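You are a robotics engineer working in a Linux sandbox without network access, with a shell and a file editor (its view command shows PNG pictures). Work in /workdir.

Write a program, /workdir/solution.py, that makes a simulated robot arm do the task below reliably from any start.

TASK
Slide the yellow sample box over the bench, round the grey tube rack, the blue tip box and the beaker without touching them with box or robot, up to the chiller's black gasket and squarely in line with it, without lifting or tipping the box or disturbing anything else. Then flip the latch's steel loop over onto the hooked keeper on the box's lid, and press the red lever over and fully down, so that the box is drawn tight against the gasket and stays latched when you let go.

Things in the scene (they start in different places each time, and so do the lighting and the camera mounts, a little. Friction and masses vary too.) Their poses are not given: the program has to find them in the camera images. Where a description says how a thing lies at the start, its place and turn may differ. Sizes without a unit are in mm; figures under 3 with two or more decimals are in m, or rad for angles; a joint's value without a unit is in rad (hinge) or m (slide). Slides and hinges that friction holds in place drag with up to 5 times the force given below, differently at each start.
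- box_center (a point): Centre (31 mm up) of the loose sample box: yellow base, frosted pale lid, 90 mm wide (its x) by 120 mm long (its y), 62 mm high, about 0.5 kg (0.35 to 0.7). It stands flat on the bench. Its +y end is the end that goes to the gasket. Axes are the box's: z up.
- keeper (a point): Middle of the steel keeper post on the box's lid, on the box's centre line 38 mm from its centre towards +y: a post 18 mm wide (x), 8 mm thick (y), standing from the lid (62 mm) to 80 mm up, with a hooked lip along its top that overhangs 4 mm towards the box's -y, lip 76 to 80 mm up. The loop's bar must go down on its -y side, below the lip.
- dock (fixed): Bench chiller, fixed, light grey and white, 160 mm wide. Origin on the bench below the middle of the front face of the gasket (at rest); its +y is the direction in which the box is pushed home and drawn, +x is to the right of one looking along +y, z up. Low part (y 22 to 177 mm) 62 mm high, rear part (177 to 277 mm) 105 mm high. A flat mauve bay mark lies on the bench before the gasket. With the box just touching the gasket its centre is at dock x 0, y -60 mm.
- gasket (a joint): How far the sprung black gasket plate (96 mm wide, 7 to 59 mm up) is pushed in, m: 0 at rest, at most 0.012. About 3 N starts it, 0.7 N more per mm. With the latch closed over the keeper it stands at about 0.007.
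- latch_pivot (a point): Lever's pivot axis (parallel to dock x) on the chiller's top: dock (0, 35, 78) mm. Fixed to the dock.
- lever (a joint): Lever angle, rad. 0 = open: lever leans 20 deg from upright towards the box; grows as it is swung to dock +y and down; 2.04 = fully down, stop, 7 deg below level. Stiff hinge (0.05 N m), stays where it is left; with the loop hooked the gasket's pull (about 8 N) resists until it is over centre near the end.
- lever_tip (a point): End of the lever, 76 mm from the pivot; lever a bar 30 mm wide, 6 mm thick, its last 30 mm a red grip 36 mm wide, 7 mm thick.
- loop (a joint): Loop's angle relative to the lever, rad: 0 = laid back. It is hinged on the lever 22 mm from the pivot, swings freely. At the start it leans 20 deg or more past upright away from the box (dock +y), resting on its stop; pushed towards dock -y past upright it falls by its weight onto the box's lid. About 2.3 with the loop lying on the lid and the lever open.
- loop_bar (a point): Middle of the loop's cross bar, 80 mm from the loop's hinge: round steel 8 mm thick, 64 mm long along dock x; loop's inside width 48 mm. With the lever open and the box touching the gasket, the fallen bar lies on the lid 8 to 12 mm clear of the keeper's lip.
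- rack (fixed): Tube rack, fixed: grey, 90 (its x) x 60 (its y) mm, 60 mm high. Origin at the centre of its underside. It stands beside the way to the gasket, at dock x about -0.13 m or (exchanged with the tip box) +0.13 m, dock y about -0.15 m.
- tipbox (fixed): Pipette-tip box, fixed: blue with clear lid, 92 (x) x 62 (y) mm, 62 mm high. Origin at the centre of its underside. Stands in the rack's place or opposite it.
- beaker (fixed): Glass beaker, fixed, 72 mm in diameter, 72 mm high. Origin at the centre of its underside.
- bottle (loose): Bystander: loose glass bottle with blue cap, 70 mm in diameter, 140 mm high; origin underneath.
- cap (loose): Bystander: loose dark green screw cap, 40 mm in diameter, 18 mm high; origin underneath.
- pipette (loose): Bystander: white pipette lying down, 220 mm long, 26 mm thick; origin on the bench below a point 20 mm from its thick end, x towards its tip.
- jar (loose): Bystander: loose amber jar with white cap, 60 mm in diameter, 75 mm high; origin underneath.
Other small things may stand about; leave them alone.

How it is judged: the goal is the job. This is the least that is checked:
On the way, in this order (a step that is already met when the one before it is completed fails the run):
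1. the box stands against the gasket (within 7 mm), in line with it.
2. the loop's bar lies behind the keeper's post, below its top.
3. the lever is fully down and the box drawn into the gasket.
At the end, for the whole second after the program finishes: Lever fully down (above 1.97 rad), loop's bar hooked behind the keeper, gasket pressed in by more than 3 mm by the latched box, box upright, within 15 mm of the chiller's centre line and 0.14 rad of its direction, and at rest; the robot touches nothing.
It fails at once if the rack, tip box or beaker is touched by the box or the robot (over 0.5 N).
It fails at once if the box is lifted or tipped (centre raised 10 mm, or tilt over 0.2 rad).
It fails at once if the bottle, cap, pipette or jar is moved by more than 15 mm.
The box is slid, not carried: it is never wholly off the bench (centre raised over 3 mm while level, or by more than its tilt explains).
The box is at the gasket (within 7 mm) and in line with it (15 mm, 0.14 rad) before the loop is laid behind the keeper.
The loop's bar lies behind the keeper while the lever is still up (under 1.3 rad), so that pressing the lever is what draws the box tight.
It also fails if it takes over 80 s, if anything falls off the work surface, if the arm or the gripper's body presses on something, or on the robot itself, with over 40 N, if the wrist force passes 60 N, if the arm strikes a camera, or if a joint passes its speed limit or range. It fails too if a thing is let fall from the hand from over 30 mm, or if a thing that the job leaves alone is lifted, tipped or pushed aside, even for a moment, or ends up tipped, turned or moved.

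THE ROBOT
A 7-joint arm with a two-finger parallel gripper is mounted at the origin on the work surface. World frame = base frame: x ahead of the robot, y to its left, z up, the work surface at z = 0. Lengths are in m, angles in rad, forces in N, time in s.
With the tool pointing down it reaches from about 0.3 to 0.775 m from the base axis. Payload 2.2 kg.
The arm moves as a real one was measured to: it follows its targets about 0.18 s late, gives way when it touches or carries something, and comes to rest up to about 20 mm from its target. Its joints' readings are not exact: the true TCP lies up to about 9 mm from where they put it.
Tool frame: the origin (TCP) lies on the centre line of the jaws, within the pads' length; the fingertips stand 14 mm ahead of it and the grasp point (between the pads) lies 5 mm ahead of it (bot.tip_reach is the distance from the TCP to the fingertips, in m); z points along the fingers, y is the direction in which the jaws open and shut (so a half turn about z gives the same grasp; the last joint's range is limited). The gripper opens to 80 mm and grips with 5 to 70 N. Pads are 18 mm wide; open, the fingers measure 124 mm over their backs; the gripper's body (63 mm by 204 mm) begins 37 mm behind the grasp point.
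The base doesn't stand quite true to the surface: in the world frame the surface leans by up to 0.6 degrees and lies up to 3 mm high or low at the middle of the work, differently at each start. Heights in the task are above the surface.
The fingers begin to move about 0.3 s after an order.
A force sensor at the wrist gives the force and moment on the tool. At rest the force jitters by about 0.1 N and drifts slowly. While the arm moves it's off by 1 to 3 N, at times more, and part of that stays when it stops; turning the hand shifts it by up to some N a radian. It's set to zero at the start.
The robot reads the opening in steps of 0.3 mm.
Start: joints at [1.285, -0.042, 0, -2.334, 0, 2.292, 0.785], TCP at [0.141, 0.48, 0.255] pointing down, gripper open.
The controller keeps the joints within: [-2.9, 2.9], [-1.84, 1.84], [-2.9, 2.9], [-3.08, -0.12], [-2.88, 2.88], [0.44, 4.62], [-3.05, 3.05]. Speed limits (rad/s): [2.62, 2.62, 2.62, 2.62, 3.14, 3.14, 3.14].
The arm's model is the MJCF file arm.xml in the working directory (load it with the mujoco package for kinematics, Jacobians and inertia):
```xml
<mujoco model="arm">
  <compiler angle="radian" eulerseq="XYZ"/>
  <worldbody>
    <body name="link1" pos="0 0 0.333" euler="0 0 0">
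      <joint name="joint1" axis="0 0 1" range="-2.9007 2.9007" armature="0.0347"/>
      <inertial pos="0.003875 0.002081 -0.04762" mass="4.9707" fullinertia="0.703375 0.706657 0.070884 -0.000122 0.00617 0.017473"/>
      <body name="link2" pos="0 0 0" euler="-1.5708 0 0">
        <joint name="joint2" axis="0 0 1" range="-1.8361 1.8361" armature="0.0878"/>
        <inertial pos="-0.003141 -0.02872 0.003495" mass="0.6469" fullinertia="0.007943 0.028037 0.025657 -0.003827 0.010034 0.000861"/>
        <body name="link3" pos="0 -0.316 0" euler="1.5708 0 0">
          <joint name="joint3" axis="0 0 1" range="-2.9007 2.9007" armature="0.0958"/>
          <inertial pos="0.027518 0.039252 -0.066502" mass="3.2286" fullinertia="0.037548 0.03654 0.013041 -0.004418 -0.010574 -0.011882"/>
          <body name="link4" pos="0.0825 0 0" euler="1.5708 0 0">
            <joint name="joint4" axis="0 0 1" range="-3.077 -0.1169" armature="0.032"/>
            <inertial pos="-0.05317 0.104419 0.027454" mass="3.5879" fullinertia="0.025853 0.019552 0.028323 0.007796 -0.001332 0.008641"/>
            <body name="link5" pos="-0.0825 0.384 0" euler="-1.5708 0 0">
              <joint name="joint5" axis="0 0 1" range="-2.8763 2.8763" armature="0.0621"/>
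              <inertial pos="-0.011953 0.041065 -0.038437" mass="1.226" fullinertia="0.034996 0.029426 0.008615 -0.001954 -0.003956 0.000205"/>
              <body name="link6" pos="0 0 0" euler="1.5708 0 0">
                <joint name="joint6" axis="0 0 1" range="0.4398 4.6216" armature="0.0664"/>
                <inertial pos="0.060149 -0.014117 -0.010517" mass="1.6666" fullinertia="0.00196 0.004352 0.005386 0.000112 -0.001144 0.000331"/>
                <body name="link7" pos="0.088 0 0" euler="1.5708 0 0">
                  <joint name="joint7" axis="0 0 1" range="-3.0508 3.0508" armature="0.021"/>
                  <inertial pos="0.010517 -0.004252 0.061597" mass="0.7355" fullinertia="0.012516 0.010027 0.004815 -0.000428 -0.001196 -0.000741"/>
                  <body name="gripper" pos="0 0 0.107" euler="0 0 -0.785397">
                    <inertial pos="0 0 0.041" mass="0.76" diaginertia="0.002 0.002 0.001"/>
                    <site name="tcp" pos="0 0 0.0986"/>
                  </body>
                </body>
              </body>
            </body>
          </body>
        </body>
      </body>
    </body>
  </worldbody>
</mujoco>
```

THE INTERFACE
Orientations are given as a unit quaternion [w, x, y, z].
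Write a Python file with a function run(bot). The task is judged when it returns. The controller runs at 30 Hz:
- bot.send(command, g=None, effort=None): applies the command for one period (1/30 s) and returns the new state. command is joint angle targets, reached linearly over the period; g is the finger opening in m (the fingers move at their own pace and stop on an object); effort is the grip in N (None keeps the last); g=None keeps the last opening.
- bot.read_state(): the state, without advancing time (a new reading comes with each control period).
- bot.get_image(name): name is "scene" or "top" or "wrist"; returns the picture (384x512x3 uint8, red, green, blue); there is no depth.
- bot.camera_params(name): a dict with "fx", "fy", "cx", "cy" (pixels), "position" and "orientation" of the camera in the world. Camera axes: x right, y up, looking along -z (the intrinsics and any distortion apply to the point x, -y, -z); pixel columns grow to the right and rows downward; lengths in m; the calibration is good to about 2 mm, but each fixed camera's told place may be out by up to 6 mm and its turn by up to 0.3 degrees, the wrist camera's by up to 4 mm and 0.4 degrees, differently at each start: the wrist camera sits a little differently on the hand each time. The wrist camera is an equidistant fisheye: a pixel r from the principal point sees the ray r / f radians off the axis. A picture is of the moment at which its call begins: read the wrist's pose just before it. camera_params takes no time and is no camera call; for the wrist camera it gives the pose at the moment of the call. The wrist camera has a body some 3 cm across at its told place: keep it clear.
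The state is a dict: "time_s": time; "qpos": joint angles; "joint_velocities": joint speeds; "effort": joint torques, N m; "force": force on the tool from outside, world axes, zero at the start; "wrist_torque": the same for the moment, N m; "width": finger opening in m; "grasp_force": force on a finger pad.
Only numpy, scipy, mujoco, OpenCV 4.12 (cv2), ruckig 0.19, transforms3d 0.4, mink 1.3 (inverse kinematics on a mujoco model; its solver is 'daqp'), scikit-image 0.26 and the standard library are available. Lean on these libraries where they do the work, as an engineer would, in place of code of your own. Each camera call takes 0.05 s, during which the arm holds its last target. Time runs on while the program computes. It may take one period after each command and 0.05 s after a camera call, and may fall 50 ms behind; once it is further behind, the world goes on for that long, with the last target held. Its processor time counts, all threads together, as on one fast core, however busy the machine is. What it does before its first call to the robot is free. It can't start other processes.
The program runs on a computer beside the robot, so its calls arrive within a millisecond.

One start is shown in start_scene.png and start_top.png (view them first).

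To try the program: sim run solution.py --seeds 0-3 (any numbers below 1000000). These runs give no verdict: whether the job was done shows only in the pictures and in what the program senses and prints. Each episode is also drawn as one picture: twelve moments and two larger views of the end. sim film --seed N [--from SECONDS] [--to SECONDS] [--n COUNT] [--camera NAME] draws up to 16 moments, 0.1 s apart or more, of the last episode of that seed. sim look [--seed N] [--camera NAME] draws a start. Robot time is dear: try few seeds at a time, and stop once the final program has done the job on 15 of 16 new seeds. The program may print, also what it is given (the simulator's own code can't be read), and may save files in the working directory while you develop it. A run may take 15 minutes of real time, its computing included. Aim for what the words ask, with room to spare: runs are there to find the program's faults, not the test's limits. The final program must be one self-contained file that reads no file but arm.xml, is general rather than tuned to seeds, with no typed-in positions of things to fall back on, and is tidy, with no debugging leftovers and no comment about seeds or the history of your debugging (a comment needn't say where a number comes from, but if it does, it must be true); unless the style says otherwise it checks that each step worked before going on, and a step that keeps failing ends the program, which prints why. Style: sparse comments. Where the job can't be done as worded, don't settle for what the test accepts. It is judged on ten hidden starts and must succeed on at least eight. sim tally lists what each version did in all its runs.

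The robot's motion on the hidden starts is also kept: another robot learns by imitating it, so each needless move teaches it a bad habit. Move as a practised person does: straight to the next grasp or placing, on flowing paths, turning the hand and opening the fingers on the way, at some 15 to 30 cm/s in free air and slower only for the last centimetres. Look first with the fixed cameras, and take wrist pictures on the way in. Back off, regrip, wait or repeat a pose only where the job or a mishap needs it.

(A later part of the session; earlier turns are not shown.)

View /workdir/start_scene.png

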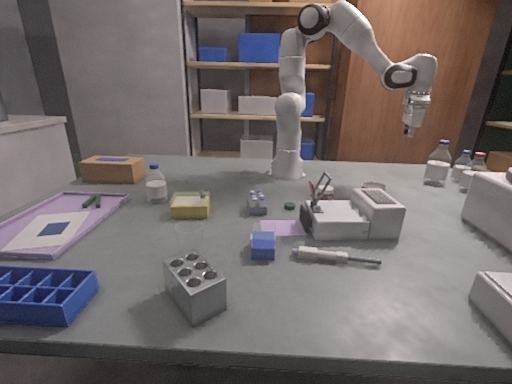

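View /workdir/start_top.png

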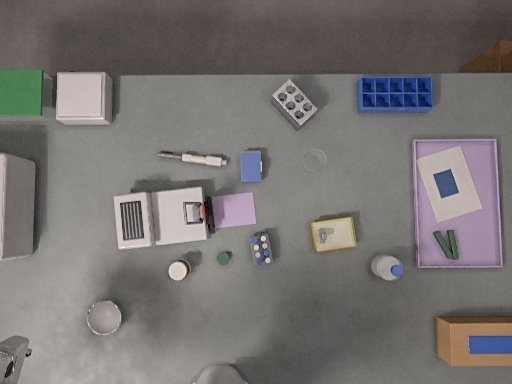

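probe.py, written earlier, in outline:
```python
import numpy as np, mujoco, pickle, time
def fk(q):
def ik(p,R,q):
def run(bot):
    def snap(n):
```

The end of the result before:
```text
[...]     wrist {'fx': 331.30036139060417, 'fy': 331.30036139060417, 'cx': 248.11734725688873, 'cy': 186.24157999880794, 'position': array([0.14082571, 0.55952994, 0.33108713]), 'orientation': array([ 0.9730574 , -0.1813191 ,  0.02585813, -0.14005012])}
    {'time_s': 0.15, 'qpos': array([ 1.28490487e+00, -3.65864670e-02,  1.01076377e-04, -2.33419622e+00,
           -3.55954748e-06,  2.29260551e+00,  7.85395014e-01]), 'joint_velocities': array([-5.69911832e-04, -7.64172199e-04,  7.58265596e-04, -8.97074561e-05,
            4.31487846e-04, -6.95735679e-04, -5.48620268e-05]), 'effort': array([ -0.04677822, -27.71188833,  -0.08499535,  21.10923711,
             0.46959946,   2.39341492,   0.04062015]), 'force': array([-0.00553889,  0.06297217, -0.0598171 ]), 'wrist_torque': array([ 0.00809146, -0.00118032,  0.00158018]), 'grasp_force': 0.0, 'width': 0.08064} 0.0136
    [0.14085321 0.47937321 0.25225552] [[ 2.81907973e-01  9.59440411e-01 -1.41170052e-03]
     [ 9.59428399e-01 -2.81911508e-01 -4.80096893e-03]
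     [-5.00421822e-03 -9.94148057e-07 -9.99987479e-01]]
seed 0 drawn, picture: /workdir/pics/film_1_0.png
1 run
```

```bash
cd /workdir; cat > an.py <<'E'
import pickle,numpy as np,cv2
from probe import fk
from scipy.spatial.transform import Rotation as Ro
np.set_printoptions(precision=4,suppress=True,linewidth=170)
L=pickle.load(open('data/probe.pkl','rb'))
W=[]
for n,s,c,im in L['im']:
    if n=='wrist':
        p,R=fk(s['qpos']); Rc=Ro.from_quat(c['orientation'],scalar_first=True).as_matrix()
        print(R.T@(c['position']-p),Ro.from_matrix(R.T@Rc).as_rotvec(), (R.T@Rc)[:,2],s['width']); W.append(im[...,::-1])
while len(W)<8: W.append(W[0]*0)
cv2.imwrite('/tmp/a.png',np.vstack([np.hstack(W[1:4]),np.hstack(W[4:7])]))
for i,(q,s) in enumerate(L['st']):
    if i%5==0:
        a,A=fk(q);b,B=fk(s['qpos']); print(f"{s['time_s']:.2f}",a,((b-a)*1e3).round(1),(Ro.from_matrix(B@A.T).as_rotvec()*1e3).round(0),((s['qpos']-q)*1e3).round(0),s['force'].round(1),round(s['width'],4))
E
python an.py
```

View /tmp/a.png

View /workdir/pics/film_1_0.png

```text
[ 0.0765 -0.0226 -0.0792] [2.023  2.0232 0.3712] [ 0.3554 -0.0004 -0.9347] 0.08064
[ 0.0765 -0.0226 -0.0792] [2.023  2.0232 0.3712] [ 0.3554 -0.0004 -0.9347] 0.08064
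[ 0.0765 -0.0226 -0.0792] [2.023  2.0232 0.3712] [ 0.3554 -0.0004 -0.9347] 0.040032
[ 0.0765 -0.0226 -0.0792] [2.023  2.0232 0.3712] [ 0.3554 -0.0004 -0.9347] 0.000576
[ 0.0765 -0.0226 -0.0792] [2.023  2.0232 0.3712] [ 0.3554 -0.0004 -0.9347] 0.000576
[ 0.0765 -0.0226 -0.0792] [2.023  2.0232 0.3712] [ 0.3554 -0.0004 -0.9347] 0.000576
[ 0.0765 -0.0226 -0.0792] [2.023  2.0232 0.3712] [ 0.3554 -0.0004 -0.9347] 0.080064
0.18 [0.1409 0.4794 0.2523] [-0.  0. -0.] [ 0.  0. -0.] [0. 0. 0. 0. 0. 0. 0.] [ 0.   0.1 -0. ] 0.0806
0.35 [0.1425 0.4777 0.2524] [-1.7  1.6 -0.8] [-1.  0. -1.] [ 2.  5.  2.  4.  0. -0.  5.] [-0.   0.2  0.2] 0.0806
0.52 [0.1498 0.4699 0.2529] [-8.6  8.8 -2.5] [-4.  1. -8.] [11. 22. 11. 20.  1. -2. 29.] [-0.3  0.  -0.1] 0.0806
0.68 [0.1655 0.4533 0.2542] [-19.   21.7  -5.8] [ -9.   3. -26.] [28. 54. 22. 49.  4. -4. 73.] [-1.3  0.7  0.1] 0.0806
0.85 [0.1903 0.4272 0.2561] [-27.7  36.1 -10.7] [-16.   7. -37.] [ 42.  92.  39.  79.  14.  -5. 108.] [-0.5  0.1 -0.2] 0.0806
1.02 [0.2235 0.3921 0.2586] [-33.5  47.7 -12.5] [-19.  10. -47.] [ 53. 112.  57.  92.  28.  -3. 136.] [ 0.3  0.8 -0.3] 0.0806
1.18 [0.2632 0.3501 0.2617] [-37.   55.2 -11.9] [-18.   8. -55.] [ 62. 110.  74.  83.  40.   4. 160.] [-0.   0.2 -0.1] 0.0806
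1.35 [0.307  0.3039 0.2651] [-38.8  58.4 -11.1] [-14.   4. -60.] [ 66.  89.  88.  55.  46.  15. 178.] [-0.7  1.2 -1.4] 0.0806
1.52 [0.3517 0.2567 0.2685] [-38.7  57.5 -10.6] [ -7.  -1. -62.] [ 62.  55.  95.  15.  42.  27. 187.] [ 0.4  1.  -0.3] 0.0806
1.68 [0.3942 0.2118 0.2718] [-38.3  52.2 -11.1] [ -1.  -3. -61.] [ 49.  15.  93. -29.  27.  36. 185.] [ 0.  -0.1 -0.2] 0.0806
1.85 [0.4316 0.1723 0.2747] [-39.6  43.3 -12. ] [  9.  -2. -57.] [ 34. -30.  82. -74.   6.  45. 174.] [ 0.7 -0.5 -0.8] 0.0806
2.02 [0.4615 0.1406 0.277 ] [-37.7  33.6  -7.5] [ 22.  -7. -49.] [ 23. -71.  63. -98. -19.  45. 155.] [ 0.  -0.6  0.3] 0.0806
2.18 [0.4827 0.1183 0.2787] [-30.3  21.9  -4.6] [ 16. -16. -37.] [ 17. -82.  41. -97. -47.  44. 131.] [-0.6 -0.4 -0.1] 0.0806
2.35 [0.4949 0.1054 0.2796] [-21.1  12.3  -4.5] [  9. -18. -27.] [ 13. -66.  21. -79. -47.  43.  96.] [ 0.2 -0.5 -0.3] 0.0806
2.52 [0.4995 0.1005 0.28  ] [-12.    5.2  -5.1] [  3. -17. -20.] [ 10. -39.   6. -55. -35.  40.  60.] [-0.2 -0.5 -0.2] 0.0806
2.68 [0.5  0.1  0.28] [-6.1  1.7 -5.5] [ -3. -16. -14.] [  9. -20.  -1. -37. -26.  36.  40.] [-0.1 -0.1 -0.3] 0.0806
2.85 [0.5  0.1  0.28] [-4.5  1.5 -5.7] [ -6. -16. -13.] [  9. -13.  -2. -32. -25.  35.  37.] [-0.4  0.1 -0.1] 0.0806
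3.02 [0.5  0.1  0.28] [-4.4  1.5 -5.6] [ -7. -16. -12.] [  9. -13.  -2. -31. -25.  34.  36.] [-0.4 -0.   0. ] 0.0806
3.18 [0.5  0.1  0.28] [-4.4  1.5 -5.6] [ -7. -16. -12.] [  9. -13.  -2. -31. -25.  34.  36.] [-0.3 -0.  -0.2] 0.0806
3.35 [0.5  0.1  0.28] [-4.4  1.5 -5.6] [ -7. -16. -12.] [  9. -13.  -2. -31. -25.  34.  36.] [-0.2  0.1 -0.1] 0.0806
3.57 [0.5    0.0977 0.2795] [-4.4  3.8 -5.2] [ -7. -16. -12.] [ 11. -12.   1. -29. -24.  33.  40.] [-0.3  0.  -0.1] 0.0806
3.73 [0.5    0.0847 0.2769] [-4.2 15.4 -2.6] [ -7. -15. -12.] [ 22.  -7.  12. -18. -19.  25.  58.] [-0.4  0.6 -0.2] 0.0795
3.90 [0.5    0.058  0.2716] [-2.3 31.4  1.8] [ -7. -14. -11.] [ 37.   0.  27.   1. -11.  10.  83.] [-0.3  0.6 -0.5] 0.0648
4.07 [0.5    0.0207 0.2641] [ 0.5 43.   6.3] [-10.  -7. -13.] [ 46.   3.  42.  16.  -8. -11. 105.] [-0.1  0.4  1. ] 0.0481
4.23 [ 0.5    -0.0207  0.2559] [ 0.  45.9  8.4] [-10.   6. -15.] [ 47. -10.  49.  15. -17. -31. 120.] [-0.3 -0.5  0.3] 0.0403
4.40 [ 0.5    -0.058   0.2484] [-1.3 40.   8.8] [-11.   9. -14.] [ 41. -31.  44.   1. -41. -33. 125.] [-0.9  0.1  0. ] 0.04
4.57 [ 0.5    -0.0847  0.2431] [-3.1 28.6  7.2] [ -7.   9. -14.] [ 30. -42.  29. -11. -52. -26. 108.] [ 0.2 -0.4 -0.5] 0.04
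4.73 [ 0.5    -0.0977  0.2405] [-5.  15.1  3.4] [ -2.   9. -14.] [ 18. -36.  12. -16. -43. -15.  73.] [-0.  -1.   0.2] 0.04
4.90 [ 0.5  -0.1   0.24] [-6.2  4.9 -0.7] [ -2.  10. -13.] [  9. -23.   0. -17. -29.  -6.  42.] [-0.2 -0.7 -0.1] 0.04
5.07 [ 0.5  -0.1   0.24] [-6.3  3.  -2.5] [ -4.  11. -12.] [  8. -16.  -2. -17. -25.  -3.  36.] [-0.3 -0.2 -0.3] 0.04
5.23 [ 0.5  -0.1   0.24] [-6.3  3.  -2.8] [ -5.  12. -12.] [  8. -15.  -2. -17. -25.  -3.  35.] [-0.3 -0.1  0.1] 0.04
5.40 [ 0.5  -0.1   0.24] [-6.3  3.  -2.8] [ -5.  12. -12.] [  8. -15.  -2. -17. -25.  -3.  35.] [-0.5  0.2 -0.1] 0.04
5.57 [ 0.5  -0.1   0.24] [-6.3  3.  -2.8] [ -5.  12. -12.] [  8. -15.  -2. -17. -25.  -3.  35.] [-0.4  0.  -0. ] 0.04
5.78 [ 0.4992 -0.1012  0.2394] [-5.4  4.1 -2.2] [ -9.  12. -12.] [  9. -15.  -0. -16. -31.  -3.  43.] [-0.3 -0.  -0. ] 0.04
5.95 [ 0.4928 -0.1104  0.2348] [ 1.  13.5  2.2] [-40.  11. -11.] [ 25. -14.  12.  -3. -70.  -5.  97.] [0.1 0.5 0.2] 0.04
6.12 [ 0.4791 -0.1298  0.2251] [12.5 26.2  9.4] [-83.   9.  -9.] [  49.  -16.   28.   12. -128.    5.  177.] [0.  1.2 0.4] 0.0276
6.28 [ 0.4614 -0.1552  0.2124] [20.  31.5 13. ] [-113.    3.  -10.] [  71.  -38.   32.    2. -169.   51.  230.] [-0.8  0.4  0.6] 0.0109
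6.45 [ 0.4447 -0.179   0.2005] [17.6 27.7 12.1] [-108.    2.  -12.] [  85.  -71.   16.  -26. -161.   94.  217.] [-0.4  0.2 -0.2] 0.0006
6.62 [ 0.4338 -0.1946  0.1927] [ 7.2 18.6  7.2] [-73.   1. -15.] [  72.  -80.   -3.  -47. -109.   97.  147.] [-0.9 -0.4  0. ] 0.0006
6.78 [ 0.4301 -0.1998  0.1901] [-4.2  7.9  0.3] [-31.   1. -17.] [ 33. -56.  -7. -48. -54.  64.  68.] [-1.2 -1.  -0.3] 0.0006
6.95 [ 0.43 -0.2   0.19] [-7.8  1.9 -3.2] [-13.   4. -16.] [ 12. -31.  -7. -37. -26.  38.  29.] [-0.7 -0.5  0.4] 0.0006
7.12 [ 0.43 -0.2   0.19] [-6.5  1.9 -3.6] [-13.   8. -14.] [ 12. -22.  -6. -31. -22.  32.  27.] [-0.3  0.2  0.4] 0.0006
7.28 [ 0.43 -0.2   0.19] [-6.1  1.8 -3.3] [-14.   8. -14.] [ 12. -21.  -6. -29. -22.  31.  27.] [-0.2  0.2  0.4] 0.0006
7.45 [ 0.43 -0.2   0.19] [-6.   1.8 -3.3] [-14.   8. -14.] [ 12. -21.  -6. -29. -22.  31.  27.] [-0.2  0.1  0.3] 0.0006
7.67 [ 0.43 -0.2   0.19] [-6.1  1.8 -3.3] [-14.   8. -14.] [ 12. -21.  -6. -29. -22.  31.  27.] [-0.2  0.1  0.1] 0.0006
7.83 [ 0.43   -0.1991  0.19  ] [-6.1  0.9 -3.3] [-14.   8. -14.] [ 10. -19.  -6. -27. -21.  29.  25.] [-0.3  0.1  0.4] 0.0006
8.00 [ 0.43   -0.1963  0.19  ] [-6.  -1.7 -3.3] [-14.   8. -13.] [  4. -13.  -5. -21. -18.  24.  19.] [-0.4  0.   0.3] 0.0006
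8.17 [ 0.43   -0.1916  0.19  ] [-5.5 -5.3 -3.5] [-13.   8. -11.] [ -5.  -2.  -4. -12. -13.  16.   7.] [-0.5 -0.   0.4] 0.0006
8.33 [ 0.43   -0.1856  0.19  ] [-4.1 -8.3 -3.5] [-13.   8.  -4.] [-10.  12.  -4.   0.  -7.   5.  -7.] [-0.3 -0.7  0.6] 0.0006
8.50 [ 0.43   -0.1795  0.19  ] [-2.1 -9.9 -3.5] [-13.   8.   7.] [-12.  26.  -5.  12.   0.  -6. -22.] [-0.2  0.1  0.4] 0.0006
8.67 [ 0.43   -0.1745  0.19  ] [-1.  -9.8 -4.3] [-12.  10.  17.] [-10.  38.  -6.  20.   6. -15. -34.] [-0.3 -0.3  0.1] 0.0006
8.83 [ 0.43   -0.1713  0.19  ] [-0.8 -8.3 -5.6] [-10.  15.  21.] [ -7.  45.  -7.  22.   9. -21. -37.] [-0.4  0.1  0.1] 0.0006
9.00 [ 0.43   -0.1701  0.19  ] [-0.7 -6.1 -6.3] [-9. 18. 22.] [ -3.  47.  -7.  21.  11. -23. -34.] [-0.4 -0.2  0.5] 0.0006
9.17 [ 0.43 -0.17  0.19] [-0.7 -4.8 -6.3] [-7. 18. 22.] [ -0.  44.  -7.  19.  11. -21. -32.] [-0.4 -0.   0.3] 0.0006
9.33 [ 0.43 -0.17  0.19] [-0.8 -4.5 -6.1] [-6. 17. 21.] [ -0.  42.  -7.  18.  11. -21. -32.] [-0.3  0.   0.4] 0.0006
9.50 [ 0.43 -0.17  0.19] [-0.8 -4.4 -6. ] [-6. 17. 21.] [ -0.  41.  -7.  18.  11. -21. -32.] [-0.5 -0.1  0.3] 0.0006
9.72 [ 0.43 -0.17  0.19] [-0.9 -4.4 -6. ] [-6. 17. 21.] [ -0.  41.  -7.  18.  11. -21. -32.] [-0.4 -0.1  0.4] 0.0006
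9.88 [ 0.4309 -0.17    0.19  ] [-1.7 -4.4 -6. ] [-6. 17. 21.] [  0.  38.  -8.  15.   8. -19. -31.] [-0.3 -0.2  0.3] 0.0006
10.05 [ 0.4337 -0.17    0.19  ] [-4.5 -4.3 -6. ] [-6. 17. 21.] [  2.  28. -11.   6.  -1. -14. -28.] [-0.4 -0.1  0.3] 0.0006
10.22 [ 0.4384 -0.17    0.19  ] [-8.9 -3.4 -6.1] [-6. 17. 24.] [  6.  10. -15.  -9. -15.  -6. -23.] [-0.6 -0.1  0.3] 0.0006
10.38 [ 0.4444 -0.17    0.19  ] [-13.4  -1.   -6.1] [-2. 14. 24.] [ 11. -11. -19. -29. -27.   5. -17.] [-0.6 -0.   0.1] 0.0006
10.55 [ 0.4505 -0.17    0.19  ] [-14.9   1.6  -4. ] [ 2.  5. 21.] [ 17. -33. -21. -43. -31.  16. -13.] [-0.3  0.   0.6] 0.0006
10.72 [ 0.4555 -0.17    0.19  ] [-13.8   2.7  -1.8] [ 2. -5. 18.] [ 22. -43. -23. -48. -30.  24. -10.] [-0.3 -0.2  1.1] 0.0006
10.88 [ 0.4587 -0.17    0.19  ] [-11.3   3.   -1.8] [-3. -7. 15.] [ 26. -39. -22. -45. -25.  30.  -8.] [-0.4  0.   0.6] 0.0006
11.05 [ 0.4599 -0.17    0.19  ] [-8.5  2.8 -2.9] [-10.  -7.  15.] [ 25. -28. -18. -38. -19.  32.  -7.] [0.1 0.1 0.3] 0.0006
11.22 [ 0.46 -0.17  0.19] [-6.8  2.4 -3.7] [-14.  -5.  14.] [ 24. -20. -16. -33. -16.  32.  -7.] [-0.6  0.2 -0.1] 0.0006
11.38 [ 0.46 -0.17  0.19] [-6.5  2.  -3.9] [-15.  -5.  14.] [ 24. -18. -15. -31. -16.  32.  -7.] [-0.6 -0.   0.2] 0.0006
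11.55 [ 0.46 -0.17  0.19] [-6.6  1.7 -3.8] [-15.  -5.  13.] [ 23. -18. -15. -31. -16.  32.  -7.] [-0.4  0.1  0.2] 0.0006
11.77 [ 0.46 -0.17  0.19] [-6.6  1.7 -3.8] [-15.  -5.  13.] [ 23. -18. -15. -31. -16.  32.  -7.] [-0.5  0.   0.2] 0.0006
11.93 [ 0.46   -0.17    0.1891] [-6.6  1.7 -2.9] [-15.  -5.  13.] [ 24. -20. -17. -31. -18.  31.  -5.] [-0.4  0.   0.3] 0.0006
12.10 [ 0.46   -0.17    0.1863] [-6.5  1.9 -0.4] [-14.  -5.  12.] [ 26. -27. -19. -30. -24.  28.   2.] [-0.5 -0.   0.2] 0.0066
12.27 [ 0.46   -0.17    0.1816] [-6.4  2.3  2.7] [-11.  -3.   7.] [ 29. -35. -22. -30. -32.  24.  13.] [-0.6  0.1  0.4] 0.0228
12.43 [ 0.46   -0.17    0.1756] [-6.6  3.1  4.9] [-9.  2. -1.] [ 31. -41. -24. -29. -37.  18.  28.] [-0.5  0.2  0.6] 0.0395
12.60 [ 0.46   -0.17    0.1695] [-7.   4.2  5.7] [-6. 10. -8.] [ 32. -42. -25. -29. -40.  13.  41.] [-0.1  0.4  0.6] 0.0562
12.77 [ 0.46   -0.17    0.1645] [-7.5  4.9  4.9] [ -3.  14. -10.] [ 31. -38. -24. -28. -37.   8.  41.] [-0.4  0.1  0.4] 0.0729
12.93 [ 0.46   -0.17    0.1613] [-7.8  5.   2.9] [-2. 17. -9.] [ 28. -31. -21. -27. -31.   6.  36.] [-0.3 -0.1  0.3] 0.0798
13.10 [ 0.46   -0.17    0.1601] [-7.9  4.9  0.6] [-1. 20. -8.] [ 25. -22. -18. -25. -25.   5.  31.] [-0.2  0.3  0.2] 0.0801
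13.27 [ 0.46 -0.17  0.16] [-7.8  4.8 -0.9] [-2. 21. -8.] [ 23. -17. -16. -24. -22.   4.  28.] [-0.4  0.1  0.2] 0.0801
13.43 [ 0.46 -0.17  0.16] [-7.6  4.7 -1. ] [-2. 21. -8.] [ 23. -16. -15. -23. -21.   4.  28.] [-0.6  0.1  0.5] 0.0801
13.60 [ 0.46 -0.17  0.16] [-7.5  4.6 -0.9] [-2. 21. -8.] [ 23. -16. -15. -23. -21.   4.  28.] [-0.5 -0.   0.4] 0.0801
```

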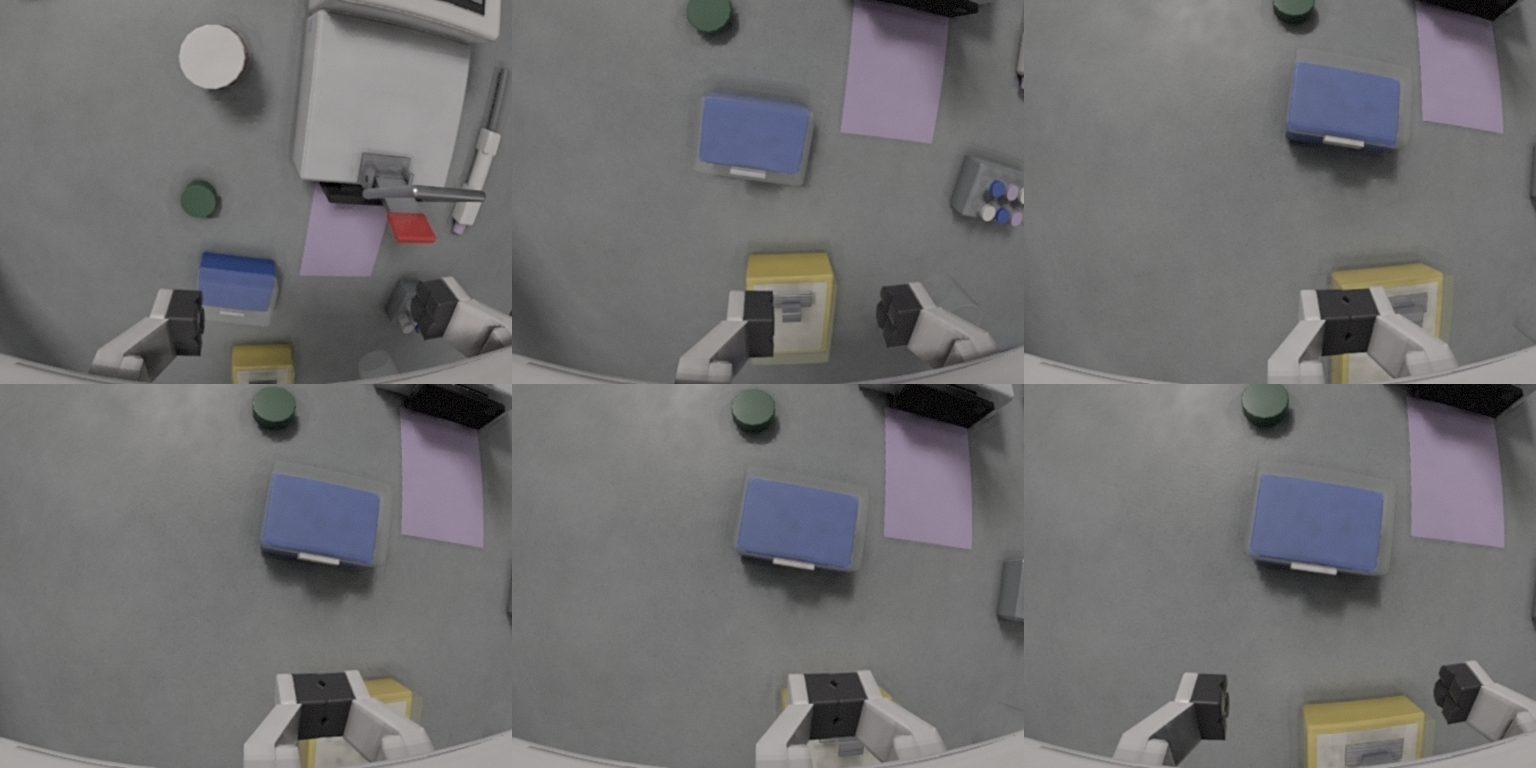

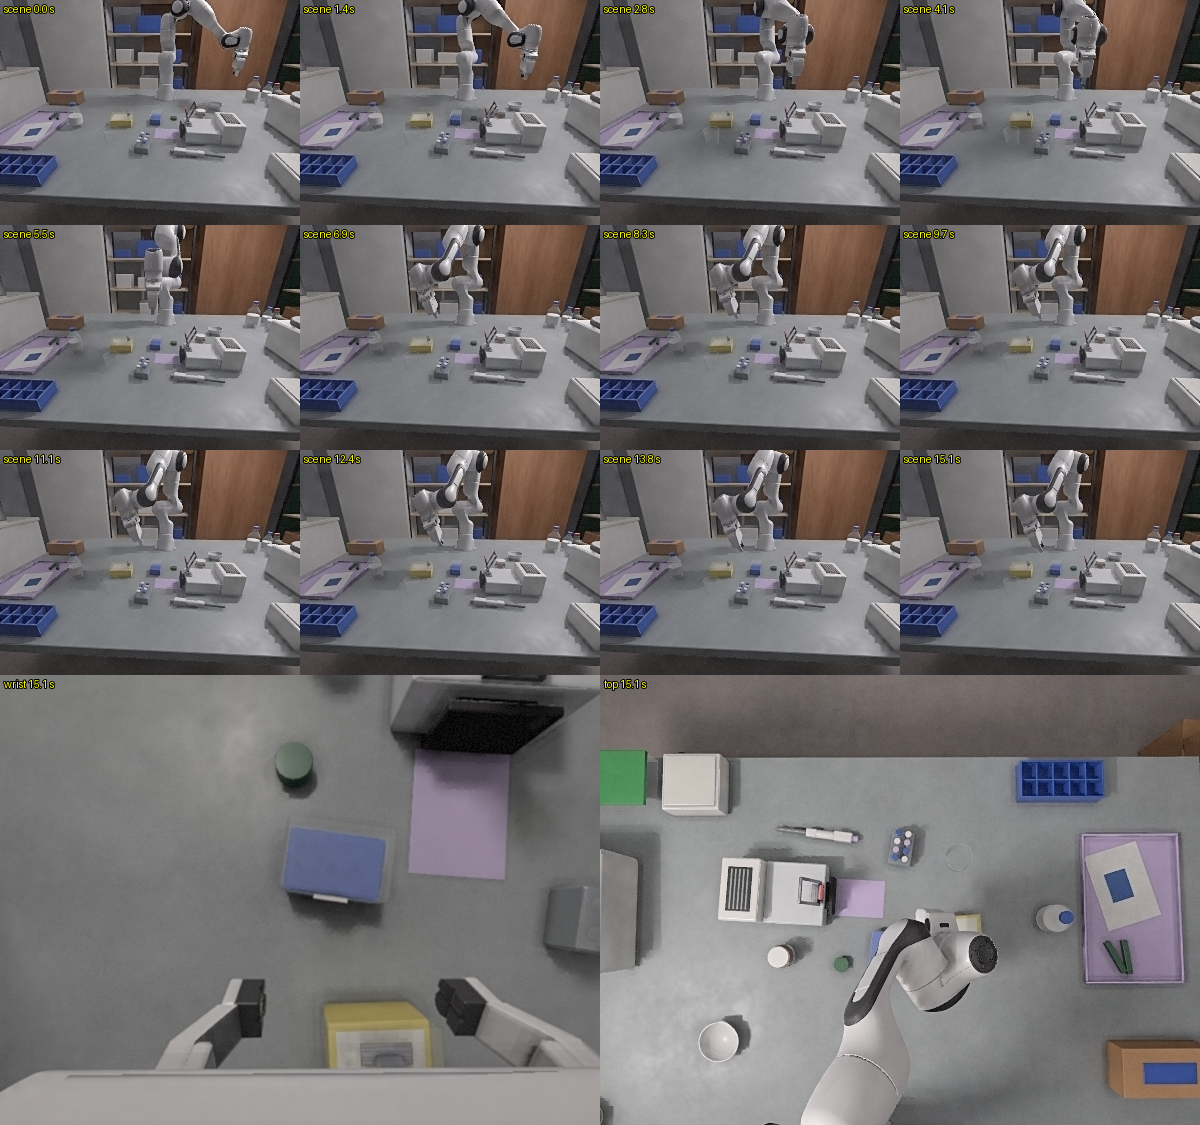

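```bash
cd /workdir; cat > fit.py <<'E'
import pickle,numpy as np,mujoco
from probe import m,d,fk
np.set_printoptions(precision=3,suppress=True,linewidth=170)
L=pickle.load(open('data/probe.pkl','rb'))
C=np.array([a for a,s in L['st']]);Q=np.array([s['qpos'] for a,s in L['st']]);V=np.array([s['joint_velocities'] for a,s in L['st']]);E=np.array([s['effort'] for a,s in L['st']]);T=np.array([s['time_s'] for a,s in L['st']])
G=[];Js=[];Ms=[]
for q,v in zip(Q,V):
    d.qpos[:]=q;d.qvel[:]=v;mujoco.mj_forward(m,d);G.append(d.qfrc_bias.copy());J=np.zeros((6,7));mujoco.mj_jacSite(m,d,J[:3],J[3:],0);Js.append(J)
    M=np.zeros((7,7));mujoco.mj_fullM(m,d,M) if False else None
G=np.array(G);Js=np.array(Js)
R=E-G
for i in range(0,len(T),12): print(f'{T[i]:.2f}',R[i],V[i])
for dl in (0,.5,1,1.5,2,3):
  for off in (0,-.0986):
    Cd=np.array([np.interp(np.arange(len(T))-dl,np.arange(len(T)),C[:,j]) for j in range(7)]).T
    A=[];b=[]
    for i in range(len(T)):
        e=Cd[i]-Q[i];J=Js[i].copy();p,Rm=fk(Q[i]);J[:3]+=np.cross(J[3:].T,Rm[:,2]*off).T;v=V[i]
        A.append(np.c_[np.diag(e),-np.diag(v),J[:3].T@J[:3]@e,J[3:].T@J[3:]@e,-J[:3].T@J[:3]@v,-J[3:].T@J[3:]@v,np.eye(7)]);b.append(R[i])
    A=np.vstack(A);b=np.concatenate(b);x=np.linalg.lstsq(A,b,rcond=None)[0]
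    print(dl,off,np.std(A@x-b),x.round(1))
E
python fit.py
python -c "
import pickle,cv2,numpy as np
L=pickle.load(open('/workdir/data/probe.pkl','rb'))
W=[i[3][...,::-1] for i in L['im'] if i[0]=='wrist']
f=lambda a:cv2.resize(a,None,fx=4,fy=4,interpolation=cv2.INTER_CUBIC)
cv2.imwrite('/tmp/a.png',np.vstack([np.hstack([f(W[2][234:384,190:390]),f(W[6][234:384,250:450])]),np.hstack([f(W[1][120:270,300:500]),f(W[3][234:384,240:440])])]))
"
```

View /tmp/a.png

```text
0.18 [-0.045 -0.813 -0.048  0.306 -0.008  0.035  0.039] [ 0.     0.    -0.     0.001  0.001 -0.    -0.001]
0.58 [-1.587 -1.67  -1.206 -0.389 -0.292 -0.033 -0.52 ] [ 0.     0.001 -0.059 -0.025  0.    -0.    -0.003]
0.98 [-2.451 -3.909 -1.998 -0.111 -0.754  0.07  -0.533] [-0.221 -0.245 -0.255 -0.248 -0.057 -0.001 -0.551]
1.38 [-1.943 -2.463 -1.534  0.376 -0.774 -0.475 -0.517] [-0.366 -0.262 -0.487 -0.192 -0.206 -0.001 -0.893]
1.78 [-0.648 -1.641 -0.17   2.918 -0.759 -0.57  -0.506] [-0.28  -0.004 -0.533  0.083 -0.07   0.001 -0.964]
2.18 [-0.116  0.48   0.459  1.809  0.925 -0.729 -0.474] [-0.102  0.258 -0.317  0.307  0.058 -0.044 -0.624]
2.58 [-0.69  -0.782 -0.161  1.864  0.758 -0.708 -0.475] [-0.014  0.137 -0.054  0.124  0.063 -0.023 -0.15 ]
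2.98 [-1.002 -0.507 -0.601  2.115  0.785 -0.695 -0.512] [ 0.     0.     0.     0.001 -0.    -0.002 -0.001]
3.43 [-0.998 -0.532 -0.595  2.134  0.79  -0.683 -0.518] [ 0.     0.    -0.    -0.001 -0.    -0.     0.001]
3.83 [-2.68  -0.474 -2.157  0.899  0.467 -0.636 -0.525] [-0.066  0.011 -0.077 -0.001 -0.    -0.    -0.143]
4.23 [-1.963 -0.154 -1.508  0.117  0.227  0.546 -0.516] [-0.236  0.017 -0.274 -0.073 -0.     0.054 -0.5  ]
4.63 [-0.18   0.167  0.283  0.694  0.791  0.516 -0.465] [-0.16   0.139 -0.19   0.001  0.167  0.097 -0.461]
5.03 [-0.756 -0.346 -0.397  1.77   0.786  0.544 -0.496] [ 0.     0.024  0.002  0.001  0.006  0.011 -0.008]
5.43 [-0.747 -0.218 -0.409  1.75   0.788  0.54  -0.514] [-0.001 -0.    -0.    -0.     0.     0.001  0.   ]
5.88 [-1.558 -0.112 -1.177  1.346  0.896  0.46  -0.556] [-0.     0.002 -0.003  0.     0.065  0.    -0.057]
6.28 [-2.899  0.28  -2.31  -0.24   1.029 -0.817 -0.567] [-0.295  0.121 -0.184 -0.098  0.825 -0.052 -1.05 ]
6.68 [ 0.396  0.001  0.534  2.855  0.67  -0.497 -0.399] [-0.404  0.261 -0.006  0.039  0.513 -0.364 -0.734]
7.08 [-0.458 -0.268  0.177  2.091  0.845 -0.529 -0.492] [ 0.     0.031  0.007  0.029  0.006 -0.021  0.   ]
7.48 [-0.426 -0.081  0.245  2.106  0.833 -0.555 -0.497] [-0. -0.  0. -0.  0. -0. -0.]
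7.93 [-0.124 -0.189  0.421  1.971  0.802 -0.552 -0.46 ] [ 0.    -0.     0.001 -0.001 -0.001 -0.    -0.   ]
8.33 [ 0.446 -0.93   0.541  0.732  0.563 -0.284  0.018] [ 0.055  0.001  0.001  0.     0.001  0.    -0.   ]
8.73 [ 0.141 -2.16   0.294  0.134  0.23   0.383  0.52 ] [ 0.057  0.     0.001 -0.024 -0.    -0.001  0.032]
9.13 [ 0.038 -2.328  0.199  0.161  0.024  0.602  0.508] [ 0.007 -0.016 -0.    -0.011  0.     0.007  0.009]
9.53 [ 0.103 -2.29   0.247  0.122  0.006  0.592  0.507] [ 0.    -0.001  0.    -0.     0.001  0.001 -0.   ]
9.98 [ 0.171 -2.17   0.415  0.397  0.179  0.577  0.498] [ 0.    -0.001  0.001 -0.    -0.     0.     0.   ]
10.38 [-0.291 -0.97   0.423  2.433  0.879  0.546  0.444] [-0.     0.     0.032  0.013  0.066 -0.001 -0.001]
10.78 [-1.241  0.233  0.425  1.997  0.826 -0.212  0.366] [-0.     0.09   0.031  0.082  0.078 -0.    -0.   ]
11.18 [-1.466 -0.294  0.123  2.026  0.84  -0.544  0.301] [-0.006  0.036  0.01   0.023  0.012 -0.     0.   ]
11.58 [-1.291 -0.144  0.289  2.075  0.833 -0.547  0.29 ] [-0.002 -0.     0.001  0.    -0.     0.    -0.   ]
12.03 [-1.332  0.075  0.328  1.937  0.852 -0.532  0.238] [-0.006  0.004  0.007  0.     0.015 -0.     0.   ]
12.43 [-1.276  0.185  0.386  1.888  0.847 -0.142 -0.364] [-0.036  0.081  0.047 -0.     0.084 -0.    -0.   ]
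12.83 [-1.351 -0.175  0.198  2.095  0.84   0.346 -0.514] [-0.044  0.102  0.047  0.009  0.093 -0.    -0.075]
13.23 [-1.377 -0.302  0.134  2.086  0.84   0.461 -0.502] [-0.007  0.022  0.008  0.007  0.012  0.001 -0.01 ]
13.63 [-1.34  -0.153  0.204  1.988  0.843  0.406 -0.507] [-0.001  0.     0.    -0.001 -0.    -0.001  0.   ]
0 0 0.16170625062882582 [ 43.9  31.9  43.9  29.   26.4  27.   11.6   6.9   5.4   8.    7.3   4.1   5.    1.9 202.7   6.1  27.    0.2  -0.2  -0.5  -0.3   0.4   0.1   0.1   0. ]
0 -0.0986 0.15347899267311546 [ 42.5  29.6  35.4  30.6  27.2  23.9  10.4   7.3   5.8   7.    7.5   4.2   4.1   1.7 219.4   9.1  27.7   0.9  -0.1  -0.4  -0.1   0.4   0.1   0.1   0. ]
0.5 0 0.1384337931581439 [ 44.5  32.6  49.2  28.9  28.6  27.8  12.1   6.4   5.4   8.2   7.2   4.    4.6   1.8 232.7   7.   28.6   0.3  -0.2  -0.4  -0.3   0.3   0.1   0.1   0. ]
0.5 -0.0986 0.11767237036101119 [ 43.4  29.9  38.8  30.4  29.7  24.4  10.6   6.8   5.8   7.    7.3   4.1   3.7   1.6 257.2  10.4  30.1   1.2  -0.1  -0.4  -0.1   0.3   0.1   0.1   0. ]
1 0 0.1253144339323785 [ 44.6  33.   55.6  28.   30.6  28.5  12.3   5.7   5.3   8.4   6.9   3.8   4.2   1.7 268.5   8.   30.3   0.6  -0.2  -0.3  -0.3   0.2   0.1   0.1   0. ]
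1 -0.0986 0.07973626170830665 [ 43.8  29.8  43.1  29.1  32.   24.7  10.5   6.2   5.9   7.    6.9   3.9   3.3   1.4 305.2  12.   33.    1.5  -0.1  -0.3  -0.1   0.2   0.    0.    0. ]
1.5 0 0.12997476000015828 [ 44.3  33.2  61.1  26.7  31.9  28.9  12.2   5.    5.1   8.2   6.5   3.4   3.7   1.5 301.7   9.   30.4   0.8  -0.2  -0.2  -0.4   0.1   0.    0.    0. ]
1.5 -0.0986 0.05354803207565129 [ 43.7  29.6  47.   27.3  33.6  24.9  10.    5.5   5.8   6.8   6.3   3.4   2.7   1.2 353.9  13.7  34.5   1.8  -0.1  -0.2  -0.2   0.1   0.    0.    0. ]
2 0 0.15401378308803568 [ 43.7  33.2  66.8  24.7  32.9  29.3  12.    4.2   4.9   7.8   5.9   2.9   3.2   1.2 336.7  10.2  29.7   0.9  -0.2  -0.2  -0.4   0.    0.    0.    0. ]
2 -0.0986 0.058809615101855436 [ 43.   29.   51.4  24.4  34.8  24.9   9.3   4.7   5.8   6.5   5.6   2.9   2.    1.  411.9  15.8  35.5   2.1  -0.1  -0.1  -0.2  -0.   -0.   -0.    0. ]
3 0 0.22651901456662416 [ 42.4  33.   72.6  20.6  33.5  29.2  11.3   2.7   4.1   6.1   4.5   1.6   1.9   0.8 382.9  11.9  22.8   1.1  -0.3  -0.1  -0.5  -0.1  -0.   -0.    0. ]
3 -0.0986 0.13726597743109908 [ 41.1  27.9  57.7  17.7  35.8  24.5   7.5   3.    5.6   5.    3.9   1.5   0.7   0.5 515.1  19.6  30.9   2.6  -0.1   0.1  -0.2  -0.2  -0.1  -0.1  -0. ]
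```

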